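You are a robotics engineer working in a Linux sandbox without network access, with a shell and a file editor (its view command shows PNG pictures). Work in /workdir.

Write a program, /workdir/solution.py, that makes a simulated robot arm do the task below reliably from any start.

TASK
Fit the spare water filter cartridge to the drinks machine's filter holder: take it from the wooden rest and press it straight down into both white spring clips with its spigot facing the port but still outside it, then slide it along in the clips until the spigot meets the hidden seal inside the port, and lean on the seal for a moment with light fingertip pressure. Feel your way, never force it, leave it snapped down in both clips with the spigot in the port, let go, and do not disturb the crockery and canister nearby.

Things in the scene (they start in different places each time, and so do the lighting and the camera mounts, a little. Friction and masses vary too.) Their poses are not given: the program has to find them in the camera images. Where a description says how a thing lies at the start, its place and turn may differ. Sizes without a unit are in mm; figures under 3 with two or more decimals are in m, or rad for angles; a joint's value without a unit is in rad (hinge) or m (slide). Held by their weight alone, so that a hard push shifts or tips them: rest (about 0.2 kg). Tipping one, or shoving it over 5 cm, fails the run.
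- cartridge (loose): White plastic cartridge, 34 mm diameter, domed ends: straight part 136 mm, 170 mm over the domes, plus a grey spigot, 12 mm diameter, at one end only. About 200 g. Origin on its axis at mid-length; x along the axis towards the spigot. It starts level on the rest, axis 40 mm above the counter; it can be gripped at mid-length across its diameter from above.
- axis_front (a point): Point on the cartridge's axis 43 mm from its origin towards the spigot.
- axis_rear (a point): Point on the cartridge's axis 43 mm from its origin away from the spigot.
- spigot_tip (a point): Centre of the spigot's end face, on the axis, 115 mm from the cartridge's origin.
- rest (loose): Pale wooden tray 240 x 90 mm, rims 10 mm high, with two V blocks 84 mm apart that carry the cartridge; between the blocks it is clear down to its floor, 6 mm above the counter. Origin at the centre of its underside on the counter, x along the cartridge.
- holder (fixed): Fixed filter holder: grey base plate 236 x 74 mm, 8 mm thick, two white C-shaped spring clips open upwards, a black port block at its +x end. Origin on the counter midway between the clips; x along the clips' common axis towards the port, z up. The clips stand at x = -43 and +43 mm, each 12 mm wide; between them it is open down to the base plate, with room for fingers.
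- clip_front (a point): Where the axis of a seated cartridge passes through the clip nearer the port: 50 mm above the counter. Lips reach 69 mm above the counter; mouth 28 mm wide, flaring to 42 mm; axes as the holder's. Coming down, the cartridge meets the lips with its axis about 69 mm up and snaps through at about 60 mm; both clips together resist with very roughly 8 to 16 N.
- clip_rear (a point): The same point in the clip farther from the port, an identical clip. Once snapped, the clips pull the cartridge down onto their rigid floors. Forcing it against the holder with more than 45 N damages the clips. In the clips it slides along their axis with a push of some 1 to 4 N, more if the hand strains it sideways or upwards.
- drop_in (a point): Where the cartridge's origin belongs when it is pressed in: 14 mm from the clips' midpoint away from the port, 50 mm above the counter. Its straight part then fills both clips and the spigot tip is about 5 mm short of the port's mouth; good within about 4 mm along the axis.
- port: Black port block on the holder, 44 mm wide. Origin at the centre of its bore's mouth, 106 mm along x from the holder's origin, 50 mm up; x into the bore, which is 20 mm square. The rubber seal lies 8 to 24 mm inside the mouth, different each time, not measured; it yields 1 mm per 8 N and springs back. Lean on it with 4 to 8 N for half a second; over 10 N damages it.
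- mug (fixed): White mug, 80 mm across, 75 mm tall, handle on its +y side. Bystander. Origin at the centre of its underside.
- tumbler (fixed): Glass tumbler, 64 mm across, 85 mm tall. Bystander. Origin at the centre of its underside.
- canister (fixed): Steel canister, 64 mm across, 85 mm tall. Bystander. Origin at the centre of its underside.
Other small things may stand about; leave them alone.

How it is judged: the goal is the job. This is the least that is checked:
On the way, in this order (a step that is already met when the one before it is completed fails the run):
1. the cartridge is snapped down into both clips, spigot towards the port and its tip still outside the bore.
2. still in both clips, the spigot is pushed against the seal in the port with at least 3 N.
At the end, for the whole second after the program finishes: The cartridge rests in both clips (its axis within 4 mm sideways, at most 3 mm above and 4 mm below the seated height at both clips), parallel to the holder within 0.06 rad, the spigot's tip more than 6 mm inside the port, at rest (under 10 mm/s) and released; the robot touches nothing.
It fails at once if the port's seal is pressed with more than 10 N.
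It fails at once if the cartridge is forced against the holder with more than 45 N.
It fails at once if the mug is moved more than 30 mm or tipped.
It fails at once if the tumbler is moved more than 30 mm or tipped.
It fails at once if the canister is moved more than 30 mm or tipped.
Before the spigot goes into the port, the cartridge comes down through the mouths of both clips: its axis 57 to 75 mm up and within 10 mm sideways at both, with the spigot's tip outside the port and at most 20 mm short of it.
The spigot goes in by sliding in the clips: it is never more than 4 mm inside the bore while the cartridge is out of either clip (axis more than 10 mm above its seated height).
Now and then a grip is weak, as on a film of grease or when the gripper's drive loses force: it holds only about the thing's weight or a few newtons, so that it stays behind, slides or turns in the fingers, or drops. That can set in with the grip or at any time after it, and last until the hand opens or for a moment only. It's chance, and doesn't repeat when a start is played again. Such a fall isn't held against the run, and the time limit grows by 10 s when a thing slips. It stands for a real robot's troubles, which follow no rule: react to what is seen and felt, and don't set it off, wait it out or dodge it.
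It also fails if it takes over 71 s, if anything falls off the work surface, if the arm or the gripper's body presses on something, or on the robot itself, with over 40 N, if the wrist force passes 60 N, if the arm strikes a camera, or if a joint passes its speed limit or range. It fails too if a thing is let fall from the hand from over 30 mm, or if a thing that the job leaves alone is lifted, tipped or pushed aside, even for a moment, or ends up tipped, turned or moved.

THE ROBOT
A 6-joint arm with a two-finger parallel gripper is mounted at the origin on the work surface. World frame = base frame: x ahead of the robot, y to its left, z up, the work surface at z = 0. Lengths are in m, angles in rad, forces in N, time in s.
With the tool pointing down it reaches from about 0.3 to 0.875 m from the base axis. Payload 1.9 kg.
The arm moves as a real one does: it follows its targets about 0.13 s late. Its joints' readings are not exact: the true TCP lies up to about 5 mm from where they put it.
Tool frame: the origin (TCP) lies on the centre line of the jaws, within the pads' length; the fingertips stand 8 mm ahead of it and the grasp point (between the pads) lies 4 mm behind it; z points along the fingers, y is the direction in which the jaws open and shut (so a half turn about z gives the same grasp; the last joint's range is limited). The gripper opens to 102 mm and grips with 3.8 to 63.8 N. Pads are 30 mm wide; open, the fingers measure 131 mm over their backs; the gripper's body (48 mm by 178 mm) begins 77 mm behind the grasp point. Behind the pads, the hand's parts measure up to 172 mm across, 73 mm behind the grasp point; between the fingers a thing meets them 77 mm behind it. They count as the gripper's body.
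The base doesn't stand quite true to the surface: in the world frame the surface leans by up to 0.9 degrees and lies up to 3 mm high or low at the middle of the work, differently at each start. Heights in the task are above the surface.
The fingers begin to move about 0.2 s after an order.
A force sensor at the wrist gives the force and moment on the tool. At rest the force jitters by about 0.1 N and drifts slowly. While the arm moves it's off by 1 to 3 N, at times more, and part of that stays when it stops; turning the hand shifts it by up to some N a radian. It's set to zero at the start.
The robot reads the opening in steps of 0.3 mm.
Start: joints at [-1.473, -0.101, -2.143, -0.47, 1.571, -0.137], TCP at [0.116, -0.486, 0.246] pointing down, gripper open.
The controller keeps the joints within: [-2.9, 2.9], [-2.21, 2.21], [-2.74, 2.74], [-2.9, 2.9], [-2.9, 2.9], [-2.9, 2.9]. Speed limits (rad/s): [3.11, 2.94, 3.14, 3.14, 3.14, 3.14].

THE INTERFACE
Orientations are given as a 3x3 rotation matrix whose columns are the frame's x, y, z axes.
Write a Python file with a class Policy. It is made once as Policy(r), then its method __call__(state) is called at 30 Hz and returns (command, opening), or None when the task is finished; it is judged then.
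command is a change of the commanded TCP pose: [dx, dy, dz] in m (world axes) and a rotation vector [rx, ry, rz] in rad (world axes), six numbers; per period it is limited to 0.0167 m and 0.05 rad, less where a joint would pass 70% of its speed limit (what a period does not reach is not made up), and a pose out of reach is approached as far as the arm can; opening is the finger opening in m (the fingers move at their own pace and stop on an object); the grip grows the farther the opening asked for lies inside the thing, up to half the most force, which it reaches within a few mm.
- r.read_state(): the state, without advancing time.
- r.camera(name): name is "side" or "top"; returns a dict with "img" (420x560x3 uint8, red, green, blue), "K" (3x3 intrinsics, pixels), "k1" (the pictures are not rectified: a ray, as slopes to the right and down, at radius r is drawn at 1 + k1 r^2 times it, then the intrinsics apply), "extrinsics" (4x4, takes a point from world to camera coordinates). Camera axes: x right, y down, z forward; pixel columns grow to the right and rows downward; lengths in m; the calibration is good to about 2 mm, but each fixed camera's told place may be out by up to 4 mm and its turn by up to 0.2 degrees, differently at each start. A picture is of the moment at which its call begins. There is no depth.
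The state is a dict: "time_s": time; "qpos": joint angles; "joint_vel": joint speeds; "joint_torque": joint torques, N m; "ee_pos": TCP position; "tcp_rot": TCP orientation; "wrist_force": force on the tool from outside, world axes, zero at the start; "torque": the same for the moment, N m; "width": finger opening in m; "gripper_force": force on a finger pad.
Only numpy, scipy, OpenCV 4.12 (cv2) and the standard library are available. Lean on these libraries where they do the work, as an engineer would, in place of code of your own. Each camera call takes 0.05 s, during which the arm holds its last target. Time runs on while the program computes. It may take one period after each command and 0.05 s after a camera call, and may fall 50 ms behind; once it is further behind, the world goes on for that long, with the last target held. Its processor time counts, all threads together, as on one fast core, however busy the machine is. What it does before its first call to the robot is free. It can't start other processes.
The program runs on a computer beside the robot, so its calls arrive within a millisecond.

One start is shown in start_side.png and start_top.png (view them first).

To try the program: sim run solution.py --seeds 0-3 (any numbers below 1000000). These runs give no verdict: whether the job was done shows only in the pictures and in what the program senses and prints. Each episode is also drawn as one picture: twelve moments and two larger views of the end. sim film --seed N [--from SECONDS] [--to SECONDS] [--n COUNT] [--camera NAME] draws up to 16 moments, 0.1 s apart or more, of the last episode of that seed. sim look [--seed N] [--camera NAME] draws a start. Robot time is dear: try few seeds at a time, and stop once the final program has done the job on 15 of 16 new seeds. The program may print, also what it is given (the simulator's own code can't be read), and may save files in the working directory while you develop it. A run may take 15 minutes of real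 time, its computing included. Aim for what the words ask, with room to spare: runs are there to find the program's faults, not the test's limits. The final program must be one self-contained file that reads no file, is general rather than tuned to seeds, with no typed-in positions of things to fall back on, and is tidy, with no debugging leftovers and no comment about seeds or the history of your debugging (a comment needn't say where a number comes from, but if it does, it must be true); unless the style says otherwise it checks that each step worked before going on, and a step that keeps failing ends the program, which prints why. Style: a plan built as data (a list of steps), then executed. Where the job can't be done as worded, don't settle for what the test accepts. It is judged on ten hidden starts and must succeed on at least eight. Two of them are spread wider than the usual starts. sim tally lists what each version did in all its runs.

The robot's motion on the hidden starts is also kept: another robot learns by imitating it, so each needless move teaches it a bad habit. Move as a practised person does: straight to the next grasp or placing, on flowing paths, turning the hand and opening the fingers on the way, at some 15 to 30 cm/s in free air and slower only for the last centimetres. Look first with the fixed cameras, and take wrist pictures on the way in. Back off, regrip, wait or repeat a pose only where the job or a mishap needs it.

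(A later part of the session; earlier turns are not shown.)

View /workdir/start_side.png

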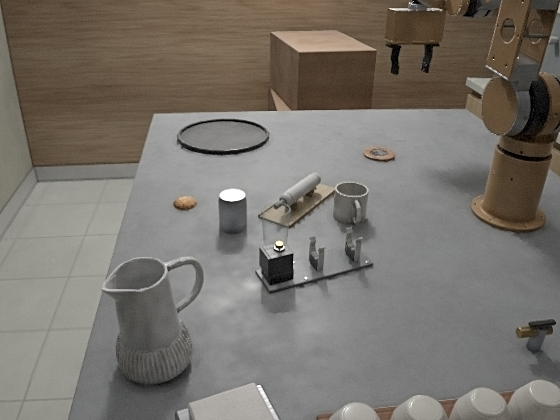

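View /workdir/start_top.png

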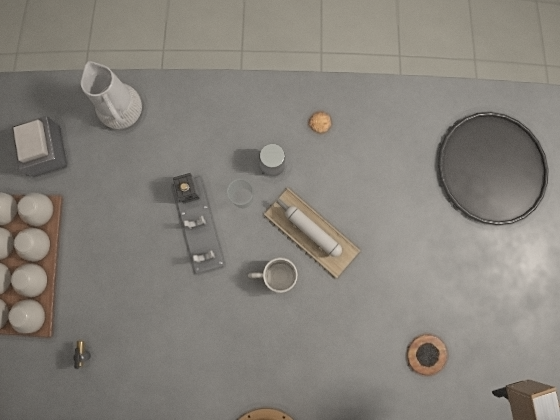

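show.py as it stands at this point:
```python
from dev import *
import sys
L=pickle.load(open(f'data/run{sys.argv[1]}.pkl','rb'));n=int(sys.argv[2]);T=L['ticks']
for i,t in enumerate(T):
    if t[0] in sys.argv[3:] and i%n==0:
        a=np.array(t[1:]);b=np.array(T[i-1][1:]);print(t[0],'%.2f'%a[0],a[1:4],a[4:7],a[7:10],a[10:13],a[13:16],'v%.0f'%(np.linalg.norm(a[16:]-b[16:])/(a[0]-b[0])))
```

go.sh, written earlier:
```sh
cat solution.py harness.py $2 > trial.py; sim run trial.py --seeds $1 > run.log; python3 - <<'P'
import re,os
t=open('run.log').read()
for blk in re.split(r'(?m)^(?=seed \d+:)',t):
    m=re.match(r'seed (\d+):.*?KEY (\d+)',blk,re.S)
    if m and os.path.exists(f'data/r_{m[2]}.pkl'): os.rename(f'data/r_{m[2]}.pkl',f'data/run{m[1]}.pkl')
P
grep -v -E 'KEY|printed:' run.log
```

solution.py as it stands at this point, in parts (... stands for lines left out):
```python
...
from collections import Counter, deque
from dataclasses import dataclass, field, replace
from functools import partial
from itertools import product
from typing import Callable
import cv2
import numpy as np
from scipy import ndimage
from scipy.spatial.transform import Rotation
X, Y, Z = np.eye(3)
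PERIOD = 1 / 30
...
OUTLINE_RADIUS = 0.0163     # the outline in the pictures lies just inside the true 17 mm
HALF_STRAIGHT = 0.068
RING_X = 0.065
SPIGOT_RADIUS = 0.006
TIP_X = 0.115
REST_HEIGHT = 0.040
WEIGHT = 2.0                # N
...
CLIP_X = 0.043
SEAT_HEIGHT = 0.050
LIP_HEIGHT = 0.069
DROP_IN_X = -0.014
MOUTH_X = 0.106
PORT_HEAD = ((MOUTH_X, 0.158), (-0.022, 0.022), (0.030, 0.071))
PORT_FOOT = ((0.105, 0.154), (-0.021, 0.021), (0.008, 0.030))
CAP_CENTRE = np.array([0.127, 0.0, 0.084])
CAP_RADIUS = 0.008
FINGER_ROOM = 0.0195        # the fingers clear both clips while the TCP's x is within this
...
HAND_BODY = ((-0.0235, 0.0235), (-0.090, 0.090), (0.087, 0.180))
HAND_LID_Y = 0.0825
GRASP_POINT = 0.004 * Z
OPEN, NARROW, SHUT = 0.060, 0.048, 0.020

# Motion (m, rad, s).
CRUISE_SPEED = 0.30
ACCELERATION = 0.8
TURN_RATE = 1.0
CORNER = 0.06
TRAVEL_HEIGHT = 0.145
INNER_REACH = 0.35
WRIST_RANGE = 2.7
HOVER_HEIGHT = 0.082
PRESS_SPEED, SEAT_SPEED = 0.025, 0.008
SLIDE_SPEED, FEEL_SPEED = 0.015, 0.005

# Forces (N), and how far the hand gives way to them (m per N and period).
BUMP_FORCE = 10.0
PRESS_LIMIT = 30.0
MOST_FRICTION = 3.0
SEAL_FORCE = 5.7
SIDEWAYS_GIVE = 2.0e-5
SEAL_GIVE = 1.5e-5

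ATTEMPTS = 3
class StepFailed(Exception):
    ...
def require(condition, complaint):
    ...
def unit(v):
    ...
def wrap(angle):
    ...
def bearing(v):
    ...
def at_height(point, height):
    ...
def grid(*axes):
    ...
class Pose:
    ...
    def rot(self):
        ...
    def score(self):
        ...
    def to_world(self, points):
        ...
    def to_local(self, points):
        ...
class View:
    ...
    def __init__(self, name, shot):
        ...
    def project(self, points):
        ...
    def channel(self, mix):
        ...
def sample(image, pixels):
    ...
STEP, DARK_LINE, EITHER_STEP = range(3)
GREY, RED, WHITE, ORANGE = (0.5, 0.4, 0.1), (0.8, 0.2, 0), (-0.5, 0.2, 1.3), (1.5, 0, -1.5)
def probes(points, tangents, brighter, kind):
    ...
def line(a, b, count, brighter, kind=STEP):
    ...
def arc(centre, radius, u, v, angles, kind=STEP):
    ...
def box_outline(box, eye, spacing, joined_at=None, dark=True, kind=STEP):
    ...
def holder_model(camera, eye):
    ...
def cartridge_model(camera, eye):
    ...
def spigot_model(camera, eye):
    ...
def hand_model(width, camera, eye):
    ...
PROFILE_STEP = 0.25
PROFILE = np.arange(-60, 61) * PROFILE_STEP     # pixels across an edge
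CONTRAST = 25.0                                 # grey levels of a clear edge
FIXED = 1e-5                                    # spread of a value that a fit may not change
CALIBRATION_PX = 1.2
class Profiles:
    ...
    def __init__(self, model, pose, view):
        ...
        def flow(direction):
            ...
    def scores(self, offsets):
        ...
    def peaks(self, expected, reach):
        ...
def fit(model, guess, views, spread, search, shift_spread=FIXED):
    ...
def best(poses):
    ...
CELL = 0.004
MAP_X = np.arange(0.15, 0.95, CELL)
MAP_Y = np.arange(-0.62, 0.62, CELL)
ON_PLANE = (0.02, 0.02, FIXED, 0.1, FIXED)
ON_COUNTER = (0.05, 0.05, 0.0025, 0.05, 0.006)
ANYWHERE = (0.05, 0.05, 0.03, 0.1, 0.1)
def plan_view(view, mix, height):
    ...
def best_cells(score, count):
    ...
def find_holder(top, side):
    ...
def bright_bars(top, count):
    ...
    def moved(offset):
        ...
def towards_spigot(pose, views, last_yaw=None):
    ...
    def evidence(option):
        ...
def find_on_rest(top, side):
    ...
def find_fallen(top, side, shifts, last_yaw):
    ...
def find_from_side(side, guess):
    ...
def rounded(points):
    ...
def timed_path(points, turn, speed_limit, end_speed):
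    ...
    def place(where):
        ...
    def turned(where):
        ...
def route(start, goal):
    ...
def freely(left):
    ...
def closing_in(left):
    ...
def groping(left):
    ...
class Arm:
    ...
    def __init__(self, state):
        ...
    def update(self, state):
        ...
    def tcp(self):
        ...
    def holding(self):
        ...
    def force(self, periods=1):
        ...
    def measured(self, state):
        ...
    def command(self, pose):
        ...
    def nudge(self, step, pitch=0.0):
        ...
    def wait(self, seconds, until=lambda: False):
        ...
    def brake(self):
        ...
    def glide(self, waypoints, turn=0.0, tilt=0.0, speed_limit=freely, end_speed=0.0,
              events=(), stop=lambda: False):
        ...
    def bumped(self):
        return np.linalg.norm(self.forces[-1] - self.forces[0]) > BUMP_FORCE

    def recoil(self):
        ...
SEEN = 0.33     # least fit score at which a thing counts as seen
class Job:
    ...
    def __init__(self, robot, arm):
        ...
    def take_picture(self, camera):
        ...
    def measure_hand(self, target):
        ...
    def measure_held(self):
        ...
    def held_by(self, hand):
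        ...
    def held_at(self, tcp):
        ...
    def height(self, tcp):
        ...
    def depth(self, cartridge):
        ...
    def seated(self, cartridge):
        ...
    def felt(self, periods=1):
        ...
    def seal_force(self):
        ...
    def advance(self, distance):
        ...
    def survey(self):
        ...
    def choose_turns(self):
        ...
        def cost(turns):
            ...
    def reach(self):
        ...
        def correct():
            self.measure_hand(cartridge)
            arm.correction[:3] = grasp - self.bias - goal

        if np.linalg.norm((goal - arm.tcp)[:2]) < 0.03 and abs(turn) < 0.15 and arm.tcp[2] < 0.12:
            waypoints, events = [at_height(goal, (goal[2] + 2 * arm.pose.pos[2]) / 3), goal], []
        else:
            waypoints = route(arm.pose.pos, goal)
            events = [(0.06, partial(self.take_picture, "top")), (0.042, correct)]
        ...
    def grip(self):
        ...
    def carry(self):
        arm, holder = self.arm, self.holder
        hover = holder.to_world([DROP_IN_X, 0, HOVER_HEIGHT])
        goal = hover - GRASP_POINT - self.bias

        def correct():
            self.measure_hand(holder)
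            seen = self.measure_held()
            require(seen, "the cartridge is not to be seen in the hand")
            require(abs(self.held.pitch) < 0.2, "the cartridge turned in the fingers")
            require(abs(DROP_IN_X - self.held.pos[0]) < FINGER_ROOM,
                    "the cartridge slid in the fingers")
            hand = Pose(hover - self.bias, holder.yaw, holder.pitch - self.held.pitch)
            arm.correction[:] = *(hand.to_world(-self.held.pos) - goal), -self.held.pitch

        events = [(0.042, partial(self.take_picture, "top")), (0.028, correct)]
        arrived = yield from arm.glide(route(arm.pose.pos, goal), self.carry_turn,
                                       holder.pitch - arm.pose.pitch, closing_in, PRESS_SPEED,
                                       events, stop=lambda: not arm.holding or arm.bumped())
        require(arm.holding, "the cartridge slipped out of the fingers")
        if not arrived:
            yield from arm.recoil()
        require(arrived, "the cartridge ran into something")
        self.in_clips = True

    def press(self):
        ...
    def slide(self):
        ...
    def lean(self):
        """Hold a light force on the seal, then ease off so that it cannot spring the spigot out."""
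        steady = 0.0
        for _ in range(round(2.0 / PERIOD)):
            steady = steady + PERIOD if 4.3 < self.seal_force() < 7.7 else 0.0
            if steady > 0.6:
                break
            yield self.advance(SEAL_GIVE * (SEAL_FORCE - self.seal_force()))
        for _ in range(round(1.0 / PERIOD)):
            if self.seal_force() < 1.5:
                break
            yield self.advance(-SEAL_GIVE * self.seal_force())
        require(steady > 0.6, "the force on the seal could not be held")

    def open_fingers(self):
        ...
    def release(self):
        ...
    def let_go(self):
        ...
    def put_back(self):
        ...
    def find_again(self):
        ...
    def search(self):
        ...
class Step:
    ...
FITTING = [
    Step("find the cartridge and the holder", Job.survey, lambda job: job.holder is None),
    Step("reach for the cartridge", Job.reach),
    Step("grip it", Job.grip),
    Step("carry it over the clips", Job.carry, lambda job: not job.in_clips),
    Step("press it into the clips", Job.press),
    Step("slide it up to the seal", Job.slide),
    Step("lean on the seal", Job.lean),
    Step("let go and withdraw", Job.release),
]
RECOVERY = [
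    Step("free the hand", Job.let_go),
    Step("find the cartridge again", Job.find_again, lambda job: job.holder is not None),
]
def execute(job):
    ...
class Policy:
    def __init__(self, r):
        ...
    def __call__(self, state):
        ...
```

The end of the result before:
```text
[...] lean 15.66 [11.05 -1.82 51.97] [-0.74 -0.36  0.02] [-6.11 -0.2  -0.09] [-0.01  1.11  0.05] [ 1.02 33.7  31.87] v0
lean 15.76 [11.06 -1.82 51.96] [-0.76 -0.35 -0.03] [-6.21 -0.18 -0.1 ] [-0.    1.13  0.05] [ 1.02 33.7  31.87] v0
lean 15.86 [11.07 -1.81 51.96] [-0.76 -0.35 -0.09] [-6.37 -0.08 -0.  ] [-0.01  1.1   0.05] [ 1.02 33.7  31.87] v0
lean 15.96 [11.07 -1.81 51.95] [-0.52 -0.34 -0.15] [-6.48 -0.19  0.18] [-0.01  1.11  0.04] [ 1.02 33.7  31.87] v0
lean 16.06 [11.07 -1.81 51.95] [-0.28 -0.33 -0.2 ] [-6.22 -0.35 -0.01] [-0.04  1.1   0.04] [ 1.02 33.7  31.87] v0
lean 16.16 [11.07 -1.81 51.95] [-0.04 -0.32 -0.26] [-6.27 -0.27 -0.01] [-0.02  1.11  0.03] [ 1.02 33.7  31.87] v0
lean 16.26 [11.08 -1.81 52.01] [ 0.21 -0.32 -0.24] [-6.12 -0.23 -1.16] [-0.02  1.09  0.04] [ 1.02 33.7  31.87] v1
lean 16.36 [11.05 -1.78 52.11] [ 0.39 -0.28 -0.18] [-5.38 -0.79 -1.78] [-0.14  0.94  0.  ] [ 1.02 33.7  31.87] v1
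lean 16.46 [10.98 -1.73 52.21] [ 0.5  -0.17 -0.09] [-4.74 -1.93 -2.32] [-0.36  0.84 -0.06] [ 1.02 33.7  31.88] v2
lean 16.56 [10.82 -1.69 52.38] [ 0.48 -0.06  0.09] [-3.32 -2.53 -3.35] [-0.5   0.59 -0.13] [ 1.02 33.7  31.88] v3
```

```bash
cd /workdir; python3 show.py 1 1 grip carry let_go | head -48; python3 show.py 1 2 lean release | tail -26|head -16;  python3 show.py 3 4 reach carry
```

View /workdir/pics/film_17_1.png

```text
grip 4.49 [167.69 467.15  45.33] [-0.5  -0.08  3.4 ] [ 0.58  0.77 -0.16] [ 0.   -0.01  0.03] [ 3.  59.9  0. ] v35
grip 4.53 [167.67 467.06  44.43] [-0.51 -0.17  2.5 ] [ 0.93  0.62 -0.26] [-0.    0.    0.02] [ 3.  59.9  0. ] v27
grip 4.56 [167.68 467.    43.74] [-0.5  -0.23  1.8 ] [ 0.66  0.77 -0.12] [ 0.01 -0.01  0.03] [ 3.  59.9  0. ] v21
grip 4.59 [167.67 466.95  43.2 ] [-0.51 -0.29  1.27] [ 0.41  0.66 -0.19] [ 0.01 -0.01  0.01] [ 3.  59.9  0. ] v16
grip 4.62 [167.66 466.91  42.85] [-0.53 -0.33  0.92] [ 0.54  0.54 -0.05] [ 0.01 -0.    0.  ] [ 3.  59.9  0. ] v11
grip 4.66 [167.67 466.88  42.68] [-0.51 -0.35  0.75] [ 0.4   0.54 -0.17] [ 0.01 -0.01  0.01] [ 3.  59.9  0. ] v5
grip 4.69 [167.72 466.86  42.66] [-0.47 -0.37  0.72] [-0.13  0.04  2.04] [ 0.01 -0.02  0.02] [ 3.  59.9  0. ] v2
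grip 4.72 [167.78 466.85  42.71] [-0.4  -0.38  0.77] [0.   0.14 2.23] [0.   0.   0.02] [ 3.   56.47  0.  ] v2
grip 4.76 [167.83 466.84  42.75] [-0.36 -0.39  0.81] [0.07 0.08 2.19] [ 0.   -0.    0.01] [ 3.   49.92  0.  ] v2
grip 4.79 [167.85 466.83  42.76] [-0.34 -0.4   0.83] [-0.1   0.29  2.26] [ 0.01 -0.01  0.01] [ 3.  41.5  0. ] v1
carry 4.83 [167.91 466.96  42.85] [ 0.01  0.   -2.  ] [  0.85 -10.79   1.98] [-1.91 -0.21  0.21] [ 3.   33.7  32.33] v5
carry 4.86 [167.97 466.87  42.84] [ 0.07 -0.09 -2.01] [-0.82  0.6   1.66] [0.07 0.13 0.05] [ 3.   33.7  31.81] v3
carry 4.89 [167.98 466.85  42.84] [ 0.08 -0.11 -2.01] [0.28 0.83 1.02] [ 0.11 -0.04  0.04] [ 3.   33.7  31.81] v1
carry 4.92 [167.91 466.81  42.99] [ 0.01 -0.15 -1.86] [-0.04  0.2  -0.71] [ 0.01 -0.01 -0.01] [ 3.   33.7  31.82] v5
let_go 4.96 [167.81 466.75  43.37] [-0.09 -0.21 -1.95] [-0.55 -0.11 -0.93] [0.   0.03 0.01] [ 3.   33.7  31.82] v12
let_go 4.99 [167.91 466.72  44.04] [ 0.02 -0.25 -2.54] [-0.33 -0.2  -0.4 ] [ 0.    0.01 -0.  ] [ 3.   33.7  31.82] v20
let_go 5.03 [168.13 466.71  44.78] [ 0.25 -0.26 -3.96] [ 0.07  0.   -0.31] [0.01 0.   0.01] [ 3.   33.7  31.82] v23
let_go 5.06 [168.26 466.69  45.41] [ 0.01  0.   -2.  ] [-0.01  0.34 -0.24] [ 0.   -0.01  0.01] [ 3.   33.7  31.82] v19
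let_go 5.09 [168.18 466.66  45.95] [-0.07 -0.03 -1.46] [ 0.1   0.31 -0.48] [-0.   -0.03  0.01] [ 3.   33.7  31.82] v16
let_go 5.12 [167.99 466.61  46.59] [-0.26 -0.09 -0.82] [-0.01  0.11 -0.48] [0.   0.04 0.01] [ 3.   33.7  31.82] v20
let_go 5.16 [168.09 466.57  47.42] [-0.16 -0.12  0.01] [-0.2   0.02 -0.27] [0.01 0.02 0.01] [ 3.   33.7  31.82] v25
let_go 5.19 [168.35 466.54  48.16] [ 0.09 -0.15  0.75] [0.11 0.23 0.37] [ 0.01 -0.01  0.  ] [ 3.   33.7  31.82] v23
let_go 5.22 [168.48 466.48  48.53] [ 0.23 -0.21  1.12] [ 0.37  0.44 -0.01] [ 0.01 -0.03  0.02] [ 3.   33.7  31.82] v12
let_go 5.26 [168.47 466.42  48.58] [ 0.22 -0.27  1.17] [ 0.23  0.56 -0.26] [-0.01 -0.    0.02] [ 3.   33.7  31.82] v2
let_go 5.29 [168.38 466.36  48.48] [ 0.12 -0.33  1.07] [-0.12  0.35 -0.63] [-0.    0.02  0.02] [ 3.   33.7  31.82] v5
let_go 5.33 [168.33 466.33  48.43] [ 0.08 -0.36  1.02] [ 0.03  0.34 -0.35] [ 0.01 -0.01  0.01] [ 3.   33.7  31.82] v2
let_go 5.36 [168.31 466.31  48.41] [ 0.06 -0.38  1.  ] [ 0.17  0.48 -0.45] [0.01 0.01 0.03] [ 3.   33.7  31.82] v1
let_go 5.39 [168.31 466.31  48.41] [ 0.06 -0.38  1.  ] [ 0.12  0.45 -0.52] [ 0.01 -0.01  0.02] [ 3.   33.7  31.82] v0
let_go 5.42 [168.39 466.3   48.5 ] [ 0.14 -0.4   1.09] [0.48 0.32 2.56] [ 0.03 -0.05  0.  ] [ 3.   36.82  0.  ] v4
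let_go 5.46 [168.34 466.28  48.44] [ 0.09 -0.42  1.03] [-0.13  0.22  1.79] [0.01 0.01 0.01] [ 3.   42.43  0.  ] v2
grip 5.81 [168.63 466.29  47.47] [-0.56 -0.7   3.53] [-0.33  0.04  2.29] [-0.   -0.   -0.01] [ 3.   48.05  0.  ] v15
grip 5.84 [168.91 466.33  46.84] [-0.28 -0.66  2.89] [ 0.23 -0.03  2.37] [-0.01 -0.01 -0.  ] [ 3.   48.05  0.  ] v21
grip 5.88 [169.09 466.4   46.07] [-0.1  -0.59  2.12] [-0.04  0.16  2.13] [ 0.01 -0.02  0.02] [ 3.   51.48  0.  ] v24
grip 5.91 [169.07 466.43  45.26] [-0.12 -0.56  1.31] [0.02 0.73 1.82] [ 0.   -0.02  0.02] [ 3.   55.85  0.  ] v24
grip 5.94 [168.93 466.41  44.57] [-0.25 -0.58  0.63] [-0.13  0.45  1.95] [-0.02 -0.01  0.02] [ 3.   58.03  0.  ] v21
grip 5.97 [168.78 466.38  44.1 ] [-0.41 -0.61  0.16] [-0.57  0.42  1.85] [-0.   -0.02  0.01] [ 3.   58.97  0.  ] v15
grip 6.01 [168.7  466.37  43.89] [-0.49 -0.62 -0.05] [-0.02 -0.05  2.  ] [-0.   -0.01  0.02] [ 3.   59.59  0.  ] v7
grip 6.04 [168.72 466.38  43.9 ] [-0.47 -0.61 -0.04] [ 0.11 -0.22  2.3 ] [ 0.02 -0.03  0.01] [ 3.   56.47  0.  ] v1
grip 6.08 [168.75 466.4   43.92] [-0.43 -0.59 -0.02] [ 0.07 -0.16  2.32] [ 0.02 -0.02  0.03] [ 3.   49.61  0.  ] v1
grip 6.11 [168.8  466.42  43.96] [-0.39 -0.57  0.02] [0.09 0.02 2.28] [ 0.01 -0.01  0.01] [ 3.  41.5  0. ] v2
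carry 6.14 [168.84 466.46  43.99] [-0.35 -0.53 -0.8 ] [ 0.96 -0.38  1.58] [-0.11 -0.17  0.1 ] [ 3.   33.7  32.19] v2
carry 6.17 [168.83 466.48  43.99] [-0.35 -0.51 -1.76] [-0.28 -0.22  1.81] [-0.07  0.02  0.  ] [ 3.   33.7  31.87] v1
carry 6.21 [168.83 466.47  43.99] [-0.34 -0.52 -3.99] [ 0.65 -0.01  2.  ] [ 0.01 -0.13  0.01] [ 3.   33.7  31.87] v0
carry 6.24 [168.73 466.47  44.02] [-0.43 -0.52 -7.04] [0.71 0.62 0.69] [ 0.14 -0.14  0.02] [ 3.   33.7  31.87] v3
carry 6.28 [168.47 466.43  44.13] [ -0.67  -0.56 -10.9 ] [ 0.22  0.24 -0.57] [ 0.09 -0.06  0.03] [ 3.   33.7  31.87] v9
carry 6.31 [168.16 466.38  44.63] [ -0.96  -0.61 -15.27] [ 0.1  -0.21 -1.52] [-0.    0.02  0.02] [ 3.   33.7  31.87] v18
carry 6.34 [167.94 466.35  45.87] [ -1.15  -0.65 -19.8 ] [-0.28  0.   -2.02] [ 0.01 -0.    0.02] [ 3.   33.7  31.87] v38
carry 6.38 [167.84 466.33  48.04] [ -1.22  -0.66 -24.28] [-0.09  0.17 -1.9 ] [ 0.01 -0.    0.02] [ 3.   33.7  31.87] v65
lean 15.82 [11.07 -1.81 51.96] [-0.76 -0.35 -0.07] [-6.24 -0.06 -0.08] [-0.02  1.12  0.04] [ 1.02 33.7  31.87] v0
lean 15.89 [11.07 -1.81 51.96] [-0.68 -0.34 -0.11] [-6.37 -0.19 -0.12] [-0.02  1.13  0.04] [ 1.02 33.7  31.87] v0
lean 15.96 [11.07 -1.81 51.95] [-0.52 -0.34 -0.15] [-6.48 -0.19  0.18] [-0.01  1.11  0.04] [ 1.02 33.7  31.87] v0
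lean 16.02 [11.07 -1.81 51.95] [-0.36 -0.33 -0.18] [-6.32 -0.2   0.19] [-0.03  1.11  0.05] [ 1.02 33.7  31.87] v0
lean 16.09 [11.07 -1.81 51.95] [-0.2  -0.32 -0.22] [-6.39 -0.27  0.02] [-0.01  1.1   0.04] [ 1.02 33.7  31.87] v0
lean 16.16 [11.07 -1.81 51.95] [-0.04 -0.32 -0.26] [-6.27 -0.27 -0.01] [-0.02  1.11  0.03] [ 1.02 33.7  31.87] v0
lean 16.23 [11.08 -1.81 51.98] [ 0.12 -0.32 -0.26] [-6.54 -0.06 -0.93] [-0.01  1.14  0.05] [ 1.02 33.7  31.87] v1
lean 16.29 [11.08 -1.81 52.04] [ 0.28 -0.31 -0.22] [-5.99 -0.11 -1.37] [-0.03  1.07  0.04] [ 1.02 33.7  31.87] v1
lean 16.36 [11.05 -1.78 52.11] [ 0.39 -0.28 -0.18] [-5.38 -0.79 -1.78] [-0.14  0.94  0.  ] [ 1.02 33.7  31.87] v1
lean 16.43 [11.01 -1.75 52.17] [ 0.47 -0.21 -0.12] [-4.9  -1.61 -2.14] [-0.28  0.88 -0.04] [ 1.02 33.7  31.87] v1
lean 16.49 [10.94 -1.7  52.25] [ 0.52 -0.12 -0.04] [-4.5  -2.23 -2.39] [-0.44  0.8  -0.11] [ 1.02 33.7  31.88] v2
lean 16.56 [10.82 -1.69 52.38] [ 0.48 -0.06  0.09] [-3.32 -2.53 -3.35] [-0.5   0.59 -0.13] [ 1.02 33.7  31.88] v3
release 16.62 [10.66 -1.72 52.49] [ 0.35 -0.07  0.22] [-2.05 -2.09 -3.39] [-0.42  0.36 -0.11] [ 1.02 33.7  31.88] v3
release 16.69 [10.56 -1.72 52.56] [ 0.25 -0.07  0.29] [-1.23 -2.3  -3.5 ] [-0.43  0.22 -0.1 ] [ 1.02 33.7  31.88] v2
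release 16.76 [10.5  -1.72 52.61] [ 0.19 -0.07  0.34] [-0.97 -1.81 -4.07] [-0.36  0.15 -0.09] [ 1.02 33.7  31.88] v1
release 16.82 [10.47 -1.72 52.64] [ 0.16 -0.07  0.37] [-0.82 -1.61 -4.09] [-0.32  0.11 -0.05] [ 1.02 33.7  31.87] v1
reach 0.00 [-355.84 -304.32  254.  ] [-0.54 -0.82  0.13] [0. 0. 0.] [-0.01  0.    0.01] [  3.   102.02   0.  ] v-33
reach 0.44 [-355.72 -304.01  254.15] [-5.94 -8.78  1.58] [-0.04 -0.25  0.04] [-0.05  0.02  0.  ] [  3.   102.02   0.  ] v9
reach 0.57 [-351.59 -297.13  252.5 ] [-15.35 -22.23   3.13] [-1.04 -0.87  0.47] [-0.06  0.07 -0.  ] [ 3.   91.73  0.  ] v100
reach 0.71 [-339.26 -278.79  249.62] [-23.62 -34.8    5.12] [-0.38 -0.64 -0.52] [-0.06  0.04 -0.01] [ 3.   63.65  0.  ] v205
reach 0.84 [-319.92 -250.47  245.84] [-26.17 -39.32   6.5 ] [-0.24  0.93 -1.17] [-0.02  0.01  0.01] [ 3.   60.22  0.  ] v281
reach 0.97 [-297.82 -218.26  241.76] [-25.96 -39.96   7.59] [ 0.2   0.23 -0.86] [ 0.01 -0.   -0.  ] [ 3.  59.9  0. ] v299
reach 1.11 [-275.81 -185.46  236.78] [-25.84 -40.     7.78] [ 0.79 -0.28 -0.83] [-0.   -0.01  0.01] [ 3.  59.9  0. ] v299
reach 1.24 [-253.9  -152.69  231.64] [-25.81 -40.07   7.8 ] [0.17 0.25 0.75] [-0.01  0.02 -0.  ] [ 3.  59.9  0. ] v298
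reach 1.38 [-231.96 -119.94  226.55] [-25.76 -40.17   7.88] [-0.24 -0.36  0.55] [ 0.    0.01 -0.  ] [ 3.  59.9  0. ] v298
reach 1.51 [-209.99  -87.19  221.49] [-25.67 -40.26   7.99] [-0.61 -0.85 -1.14] [0.01 0.01 0.  ] [ 3.  59.9  0. ] v299
reach 1.64 [-188.09  -54.26  216.28] [-25.59 -40.22   7.94] [-0.6  -0.16  0.04] [ 0.01 -0.    0.01] [ 3.  59.9  0. ] v300
reach 1.77 [-166.48  -21.04  210.76] [-23.97 -41.02   7.61] [ 0.22 -0.53 -0.01] [-0.01  0.   -0.01] [ 3.  59.9  0. ] v299
reach 1.91 [-146.07   12.79  205.7 ] [-20.78 -42.69   7.72] [ 0.18 -0.91 -0.95] [-0.02 -0.   -0.01] [ 3.  59.9  0. ] v299
reach 2.04 [-128.32   48.06  200.52] [-17.43 -44.17   7.68] [-1.04 -0.59  0.02] [ 0.   -0.02 -0.01] [ 3.  59.9  0. ] v298
reach 2.17 [-113.3    84.55  195.43] [-15.93 -44.76   7.7 ] [-0.45  0.41 -1.17] [-0.01 -0.02  0.01] [ 3.  59.9  0. ] v299
reach 2.31 [-99.69 121.59 190.46] [-15.84 -44.8    7.85] [ 0.83 -0.46 -0.61] [ 0.01 -0.   -0.  ] [ 3.  59.9  0. ] v300
reach 2.44 [-86.9  158.9  184.64] [-16.58 -44.58   7.14] [-0.47 -0.96  0.21] [ 0.01  0.01 -0.01] [ 3.  59.9  0. ] v298
reach 2.58 [-73.52 195.96 179.55] [-16.71 -44.61   7.18] [-0.42 -0.23 -1.  ] [0.01 0.01 0.02] [ 3.  59.9  0. ] v298
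reach 2.71 [-60.24 233.   174.34] [-16.95 -44.65   7.08] [ 0.07 -0.22 -0.84] [-0.    0.02  0.01] [ 3.  59.9  0. ] v298
reach 2.84 [-46.92 270.02 169.15] [-17.15 -44.72   7.01] [ 0.5  -0.19  0.1 ] [ 0.01  0.   -0.01] [ 3.  59.9  0. ] v297
reach 2.98 [-33.55 307.02 163.99] [-17.12 -44.31   7.68] [-0.13 -0.59 -0.88] [-0.01  0.   -0.01] [ 3.  59.9  0. ] v298
reach 3.11 [-20.1  343.55 158.51] [-13.07 -33.71  15.64] [-1.09  1.06 -0.62] [ 0.06 -0.02  0.  ] [ 3.  59.9  0. ] v289
reach 3.24 [ -9.66 372.56 147.19] [ -7.66 -18.83  26.68] [ 0.19 -0.05  0.03] [ 0.06 -0.01 -0.  ] [ 3.  59.9  0. ] v222
reach 3.38 [ -3.56 389.24 127.02] [-2.71 -5.75 35.12] [-0.27  0.26  0.21] [ 0.06 -0.02 -0.01] [ 3.  59.9  0. ] v203
reach 3.61 [ -4.25 397.56  91.53] [-1.85  1.22 18.56] [-0.11  0.17 -0.46] [ 0.03 -0.02 -0.  ] [ 3.  59.9  0. ] v120
reach 3.74 [ -3.05 397.64  78.32] [-1.56  2.21 20.11] [0.35 0.38 1.03] [ 0.03 -0.03  0.  ] [ 3.  59.9  0. ] v99
reach 3.88 [ -3.01 396.34  62.21] [-1.77  1.21 13.55] [-0.28 -0.03 -0.87] [ 0.01 -0.   -0.01] [ 3.  59.9  0. ] v119
reach 4.01 [ -3.26 395.58  50.77] [-2.09  0.54  8.39] [-0.06 -0.42 -0.39] [-0.    0.02 -0.01] [ 3.  59.9  0. ] v66
reach 4.14 [ -1.96 395.23  44.56] [-0.8   0.22  4.89] [ 0.05 -0.26 -0.66] [-0.02 -0.01 -0.01] [ 3.  59.9  0. ] v40
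carry 4.54 [ -0.69 394.62  41.02] [ 0.46 -0.39 -0.47] [-0.79  0.85  2.63] [0.17 0.12 0.02] [ 3.   33.38 31.9 ] v5
carry 4.67 [ -1.28 394.43  41.31] [ -0.21  -0.58 -14.35] [-0.05  0.5  -1.05] [ 0.05 -0.05  0.03] [ 3.   33.38 31.9 ] v15
carry 4.81 [ -2.5  394.04  50.88] [ -1.6   -0.97 -33.2 ] [ 0.08  0.61 -2.24] [ 0.01  0.01 -0.02] [ 3.   33.38 31.9 ] v119
carry 4.94 [ -2.62 393.95  76.14] [ -1.82   1.66 -42.23] [-0.85  0.35 -2.12] [-0.    0.02 -0.01] [ 3.   33.38 31.9 ] v226
carry 5.08 [ -0.7  392.55 112.18] [  0.41  13.32 -27.99] [1.51 0.03 0.34] [ 0.08 -0.03  0.01] [ 3.   33.38 31.9 ] v274
carry 5.21 [  0.41 382.37 139.14] [  2.26  27.5  -12.69] [-0.22  0.58  0.09] [ 0.09 -0.   -0.02] [ 3.   33.38 31.9 ] v194
carry 5.34 [ -0.13 360.38 152.64] [ 2.95 42.9  -1.1 ] [0.04 1.23 0.21] [0.12 0.01 0.01] [ 3.   33.38 31.9 ] v213
carry 5.47 [ -1.49 325.61 156.14] [ 2.91 48.09  2.4 ] [ 0.14  0.98 -0.88] [0.05 0.02 0.  ] [ 3.   33.38 31.9 ] v290
carry 5.61 [ -3.19 285.31 155.57] [ 2.54 47.76  1.81] [ 0.57 -0.11 -0.37] [0.02 0.01 0.01] [ 3.   33.38 31.9 ] v304
carry 5.74 [ -4.49 245.08 155.49] [ 2.57 47.49  1.73] [-0.13  0.92 -0.09] [0.02 0.01 0.02] [ 3.   33.38 31.9 ] v300
carry 5.88 [ -5.77 205.02 155.56] [ 2.61 47.4   1.79] [-0.44  1.47 -0.87] [ 0.01  0.02 -0.01] [ 3.   33.38 31.9 ] v301
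carry 6.01 [ -7.2  165.   155.56] [ 2.51 47.34  1.78] [-0.59  0.11 -0.96] [ 0.   -0.01  0.01] [ 3.   33.38 31.9 ] v300
carry 6.14 [ -9.22 125.19 155.34] [ 1.81 47.49  1.56] [-0.01 -0.73 -0.42] [ 0.    0.01 -0.  ] [ 3.   33.38 31.9 ] v299
carry 6.28 [-10.56  85.22 155.38] [ 1.77 46.68  3.02] [ 0.04  0.79 -0.9 ] [ 0.    0.01 -0.  ] [ 3.   33.38 31.9 ] v300
carry 6.41 [-12.06  46.04 154.25] [ 1.21 33.97 11.4 ] [ 1.18  0.36 -0.51] [-0.07  0.01  0.01] [ 3.   33.38 31.9 ] v286
carry 6.54 [-13.06  15.83 146.99] [ 0.67 14.93 20.91] [-0.14 -1.04 -0.19] [-0.13  0.02 -0.  ] [ 3.   33.38 31.9 ] v198
carry 6.72 [-14.39  -0.13 125.31] [-0.52 -0.13 16.99] [ 0.35 -0.01 -1.83] [-0.06  0.05 -0.01] [ 3.   33.38 31.9 ] v128
carry 6.91 [-13.95  -3.33 109.78] [-0.18 -2.52 13.3 ] [ 0.07  0.02 -0.91] [0.01 0.06 0.01] [ 3.   33.38 31.9 ] v74
carry 7.04 [-13.33  -2.42 100.47] [ 0.59 -2.17 12.1 ] [ 0.34 -0.6  -0.54] [-0.01  0.   -0.  ] [ 3.   33.38 31.9 ] v80
carry 7.17 [-13.97  -0.84  90.45] [ 0.01 -0.76  7.45] [-0.12  0.08 -1.1 ] [ 0.01 -0.01 -0.01] [ 3.   33.38 31.9 ] v66
```

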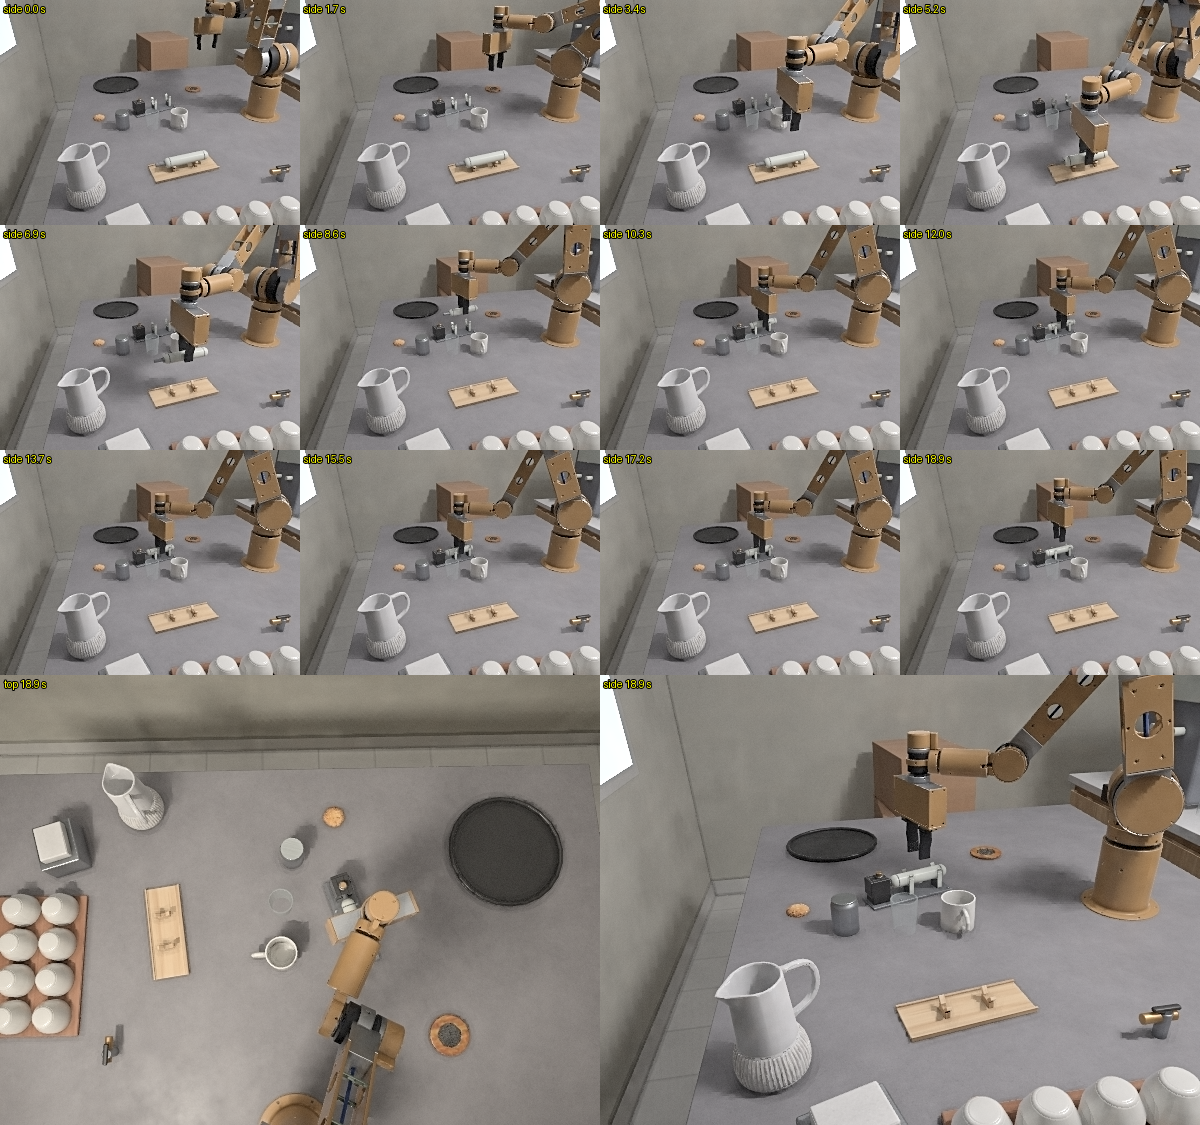

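```bash
cd /workdir; python3 - <<'E'
s=open('solution.py').read()
def R(a,b):
    global s
    assert a in s,a; s=s.replace(a,b)
R('''        return np.linalg.norm(self.forces[-1] - self.forces[0]) > BUMP_FORCE
''','''        """Whether the last two force readings both stand out from those before."""
        jumps = np.array(self.forces)[-2:] - np.median(self.forces, axis=0)
        return np.linalg.norm(jumps, axis=1).min() > BUMP_FORCE
''')
R('maxlen=8','maxlen=20');R('BUMP_FORCE = 10.0','BUMP_FORCE = 9.0')
R('TRAVEL_HEIGHT = 0.145','TRAVEL_HEIGHT = 0.16')
R('(0.06, partial(self.take_picture, "top")), (0.042, correct)','(0.05, partial(self.take_picture, "top")), (0.036, correct)')
R('(0.042, partial(self.take_picture, "top")), (0.028, correct)','(0.032, partial(self.take_picture, "top")), (0.021, correct)')
R('steady > 0.6','steady > 0.5')
open('solution.py','w').write(s)
E
bash go.sh 4-11
```

```text
seed 4: ran (24.05 s, 0.18 s of it while the program computed)
  peaks (forces smoothed over 0.04 s; joint_speed as a share of its limit): {'wrist_N': 7.3, 'joint_speed': 0.22}
     hand reach [-0.4 -1.2 -3.8] [43.6 71.5]
     hand carry [-2.3  0.5 -0.7] [36.6 57. ]
     cart carry 6.5s [-15.9   0.  121. ] d [ 0.4 -0.   5.6] pitch 1.4 q 0.27 depth -6.9
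    Could not carry it over the clips: the cartridge is not to be seen in the hand.
     cart find_again 10.9s [ 164.8 -545.5   40.7] d [ 4.5 -0.  -0.8] pitch 0.4 q 0.38 depth 173.8
     hand carry [-2.2  0.8 -0.5] [36.  58.8]
     cart carry 14.5s [-18.1  -0.2 117. ] d [-3.3 -0.   4.7] pitch 0.0 q 0.32 depth -9.1
    Could not carry it over the clips: the cartridge is not to be seen in the hand.
     cart find_again 19.2s [ 165.2 -545.6   41.4] d [ 0.4 -0.   0.8] pitch 0.2 q 0.36 depth 174.2
     hand carry [-2.4  0.8 -0.6] [35.3 58.6]
     cart carry 22.7s [-18.8  -0.7 116.5] d [-3.3 -0.   4.8] pitch -0.6 q 0.31 depth -9.8
    Could not carry it over the clips: the cartridge is not to be seen in the hand.
    Giving up: that step has failed 3 times.
seed 5: ran (17.42 s, 0.18 s of it while the program computed)
  peaks (forces smoothed over 0.04 s; joint_speed as a share of its limit): {'wrist_N': 8.88, 'joint_speed': 0.37}
     hand reach [-1.3  3.7  1.3] [35.6 83.6]
     hand carry [0.1 6.4 3.7] [43.1 69.2]
     cart carry 6.9s [-15.    2.7 112.7] d [-1.2 -0.  -1.8] pitch -0.4 q 0.76 depth -6.0
     cart press 8.9s [-13.5   1.2  52.8] d [ 0.5 -0.   0.2] pitch 0.1 q 0.73 depth -4.5
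     cart release 16.1s [13.9  1.1 52.3] d [-1.2 -0.  -1.3] pitch -0.0 q 0.84 depth 22.9
    The cartridge is fitted.
     SUM snap 9.2 lat 6.1 | fric 1.4 seal max 5.2 total max 6.7 depth 24.1 z 53.6 y 1.1
seed 6: ran (20.74 s, 0.17 s of it while the program computed)
  peaks (forces smoothed over 0.04 s; joint_speed as a share of its limit): {'wrist_N': 6.89, 'joint_speed': 0.22}
     hand reach [-1.4  0.  -1.2] [36.7 68.9]
     hand carry [-3.7  5.   1.4] [41.9 68. ]
     cart carry 6.3s [-18.    3.7 112.9] d [-0.8 -0.  -1.6] pitch 0.6 q 0.53 depth -9.0
     cart press 8.3s [-14.    1.3  52.8] d [ 0.3 -0.   0.5] pitch 0.2 q 0.56 depth -5.0
    Could not slide it up to the seal: the cartridge slides in the fingers.
     cart find_again 11.7s [ 0.7 -0.  51.9] d [ 14.7  -0.  -17.1] pitch 0.3 q 0.55 depth 9.7
     cart find_again 11.7s [ 0.7 -0.  51.7] d [ 0.7 -0.   1.7] pitch 0.3 q 0.55 depth 9.7
     cart press 12.5s [ 1.2  0.2 52.6] d [ 0.4 -0.   1.1] pitch 0.3 q 0.58 depth 10.2
     cart release 19.4s [14.4  1.  52.4] d [-0.4  0.  -1.2] pitch 0.2 q 0.59 depth 23.4
    The cartridge is fitted.
     SUM snap 8.0 lat 4.5 | fric 0.6 seal max 5.2 total max 5.8 depth 23.9 z 53.5 y 1.0
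seed 7: ran (14.44 s, 0.17 s of it while the program computed)
  peaks (forces smoothed over 0.04 s; joint_speed as a share of its limit): {'wrist_N': 8.12, 'joint_speed': 0.27}
     hand reach [-1.7  2.6  0.7] [40.3 60.8]
     hand carry [0.1 2.8 1.9] [42.2 59.3]
     cart carry 6.0s [-13.7  -0.2 115.5] d [-0.9 -0.   1.8] pitch 0.8 q 0.47 depth -4.7
     cart press 8.0s [-13.6   1.2  51. ] d [ 0.3 -0.  -1.5] pitch -1.2 q 0.51 depth -4.6
     cart release 13.1s [ 5.4  1.1 51.9] d [-0.6 -0.   0.2] pitch -0.6 q 0.53 depth 14.4
    The cartridge is fitted.
     SUM snap 8.4 lat 5.0 | fric 1.1 seal max 5.8 total max 7.0 depth 15.1 z 51.6 y 1.1
seed 8: ran (32.62 s, 1.62 s of it while the program computed)
  peaks (forces smoothed over 0.04 s; joint_speed as a share of its limit): {'wrist_N': 11.8, 'joint_speed': 0.33}
     hand reach [ 0.2 -3.1 -0.2] [37.4 75.8]
     hand carry [-2.   0.9  4. ] [46.1 64.6]
     cart carry 6.1s [-16.3   4.5 115. ] d [ 0.  -0.  -1.4] pitch 1.0 q 0.29 depth -7.3
    Could not carry it over the clips: the cartridge is not to be seen in the hand.
     cart find_again 10.2s [ -30. -482.   44.] d [ 6.2 -0.   3.8] pitch -2.3 q 0.41 depth -21.0
     fallen 12.2s [ 539.7 -293.1   43.2] [-27.1   1.4] [82.9 50.5]
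     fallen 12.7s [ 539.7 -293.1   43.5] [-27.1   1.1] [79.  48.8]
     hand reach [-0.6 -1.5  3. ] [44.7 77.7]
     hand carry [-2.2  0.7  4. ] [47.  63.5]
     cart carry 18.6s [-16.5   2.6 110.9] d [-0.1 -0.  -1.7] pitch -0.4 q 0.27 depth -7.5
    Could not carry it over the clips: the cartridge is not to be seen in the hand.
     cart find_again 22.9s [ -27.1 -483.2   45.2] d [ 4.6 -0.   1.8] pitch -1.9 q 0.42 depth -18.1
     fallen 24.9s [ 543.9 -294.    43.1] [-27.7   1.2] [79.3 52.5]
     fallen 25.4s [ 543.8 -294.    43.3] [-27.7   1.1] [78.  50.4]
     hand reach [-0.3 -2.3  3. ] [41.9 77.8]
     hand carry [-2.   0.8  4.1] [46.9 65.4]
     cart carry 31.3s [-15.9   3.5 110.8] d [ 0.5 -0.  -2. ] pitch -1.2 q 0.28 depth -6.9
    Could not carry it over the clips: the cartridge is not to be seen in the hand.
    Giving up: that step has failed 3 times.
seed 9: ran (16.17 s, 0.17 s of it while the program computed)
  peaks (forces smoothed over 0.04 s; joint_speed as a share of its limit): {'wrist_N': 9.57, 'joint_speed': 0.28}
     hand reach [2.7 7.  0.3] [35.8 74.2]
     hand carry [5.1 7.5 0.8] [39.5 63.9]
     cart carry 6.1s [-13.7   0.1 113.2] d [-0.7 -0.   1. ] pitch 0.6 q 0.71 depth -4.7
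     cart press 8.2s [-14.6   1.4  52.3] d [-0.6 -0.   0.1] pitch 0.7 q 0.69 depth -5.6
     cart release 14.8s [12.3  1.4 51.9] d [-0.4 -0.  -1.1] pitch 0.4 q 0.78 depth 21.3
    The cartridge is fitted.
     SUM snap 9.0 lat 7.8 | fric 1.0 seal max 5.6 total max 6.6 depth 21.8 z 53.0 y 1.4
seed 10: ran (16.16 s, 0.16 s of it while the program computed)
  peaks (forces smoothed over 0.04 s; joint_speed as a share of its limit): {'wrist_N': 6.22, 'joint_speed': 0.29}
     hand reach [-0.5 -0.4 -3. ] [39.2 66. ]
     hand carry [-1.8  5.3  1. ] [34.4 59.3]
     cart carry 6.3s [-18.9   4.2 114.7] d [-1.9 -0.  -1.8] pitch 1.1 q 0.48 depth -9.9
     cart press 8.4s [-14.2  -0.3  51. ] d [-0.  -0.  -1.3] pitch 1.7 q 0.57 depth -5.2
     cart release 14.8s [11.2 -0.3 50.9] d [-0.4 -0.  -0.7] pitch 1.3 q 0.69 depth 20.2
    The cartridge is fitted.
     SUM snap 7.9 lat 2.9 | fric 1.1 seal max 5.2 total max 6.3 depth 20.7 z 51.6 y -0.2
seed 11: ran (14.6 s, 0.17 s of it while the program computed)
  peaks (forces smoothed over 0.04 s; joint_speed as a share of its limit): {'wrist_N': 6.73, 'joint_speed': 0.25}
     hand reach [-0.  -1.5  1.3] [46.  68.3]
     hand carry [-0.9  2.8  5.3] [54.4 57.5]
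     cart carry 5.8s [-17.6   2.8 114.1] d [-1.1 -0.  -2.1] pitch 2.0 q 0.35 depth -8.6
     cart press 8.2s [-13.9   1.2  48.6] d [-0.3 -0.  -0.6] pitch 1.7 q 0.40 depth -4.9
     cart release 13.2s [ 3.5  0.5 51.2] d [-0.6 -0.   1.7] pitch -0.8 q 0.48 depth 12.5
    The cartridge is fitted.
     SUM snap 8.5 lat 4.1 | fric 0.8 seal max 5.3 total max 6.2 depth 13.1 z 49.5 y 0.5
seed 4 drawn, picture: /workdir/pics/film_25_4.png
seed 5 drawn, picture: /workdir/pics/film_25_5.png
seed 6 drawn, picture: /workdir/pics/film_25_6.png
seed 7 drawn, picture: /workdir/pics/film_25_7.png
seed 8 drawn, picture: /workdir/pics/film_25_8.png
seed 9 drawn, picture: /workdir/pics/film_25_9.png
seed 10 drawn, picture: /workdir/pics/film_25_10.png
seed 11 drawn, picture: /workdir/pics/film_25_11.png
8 run
```

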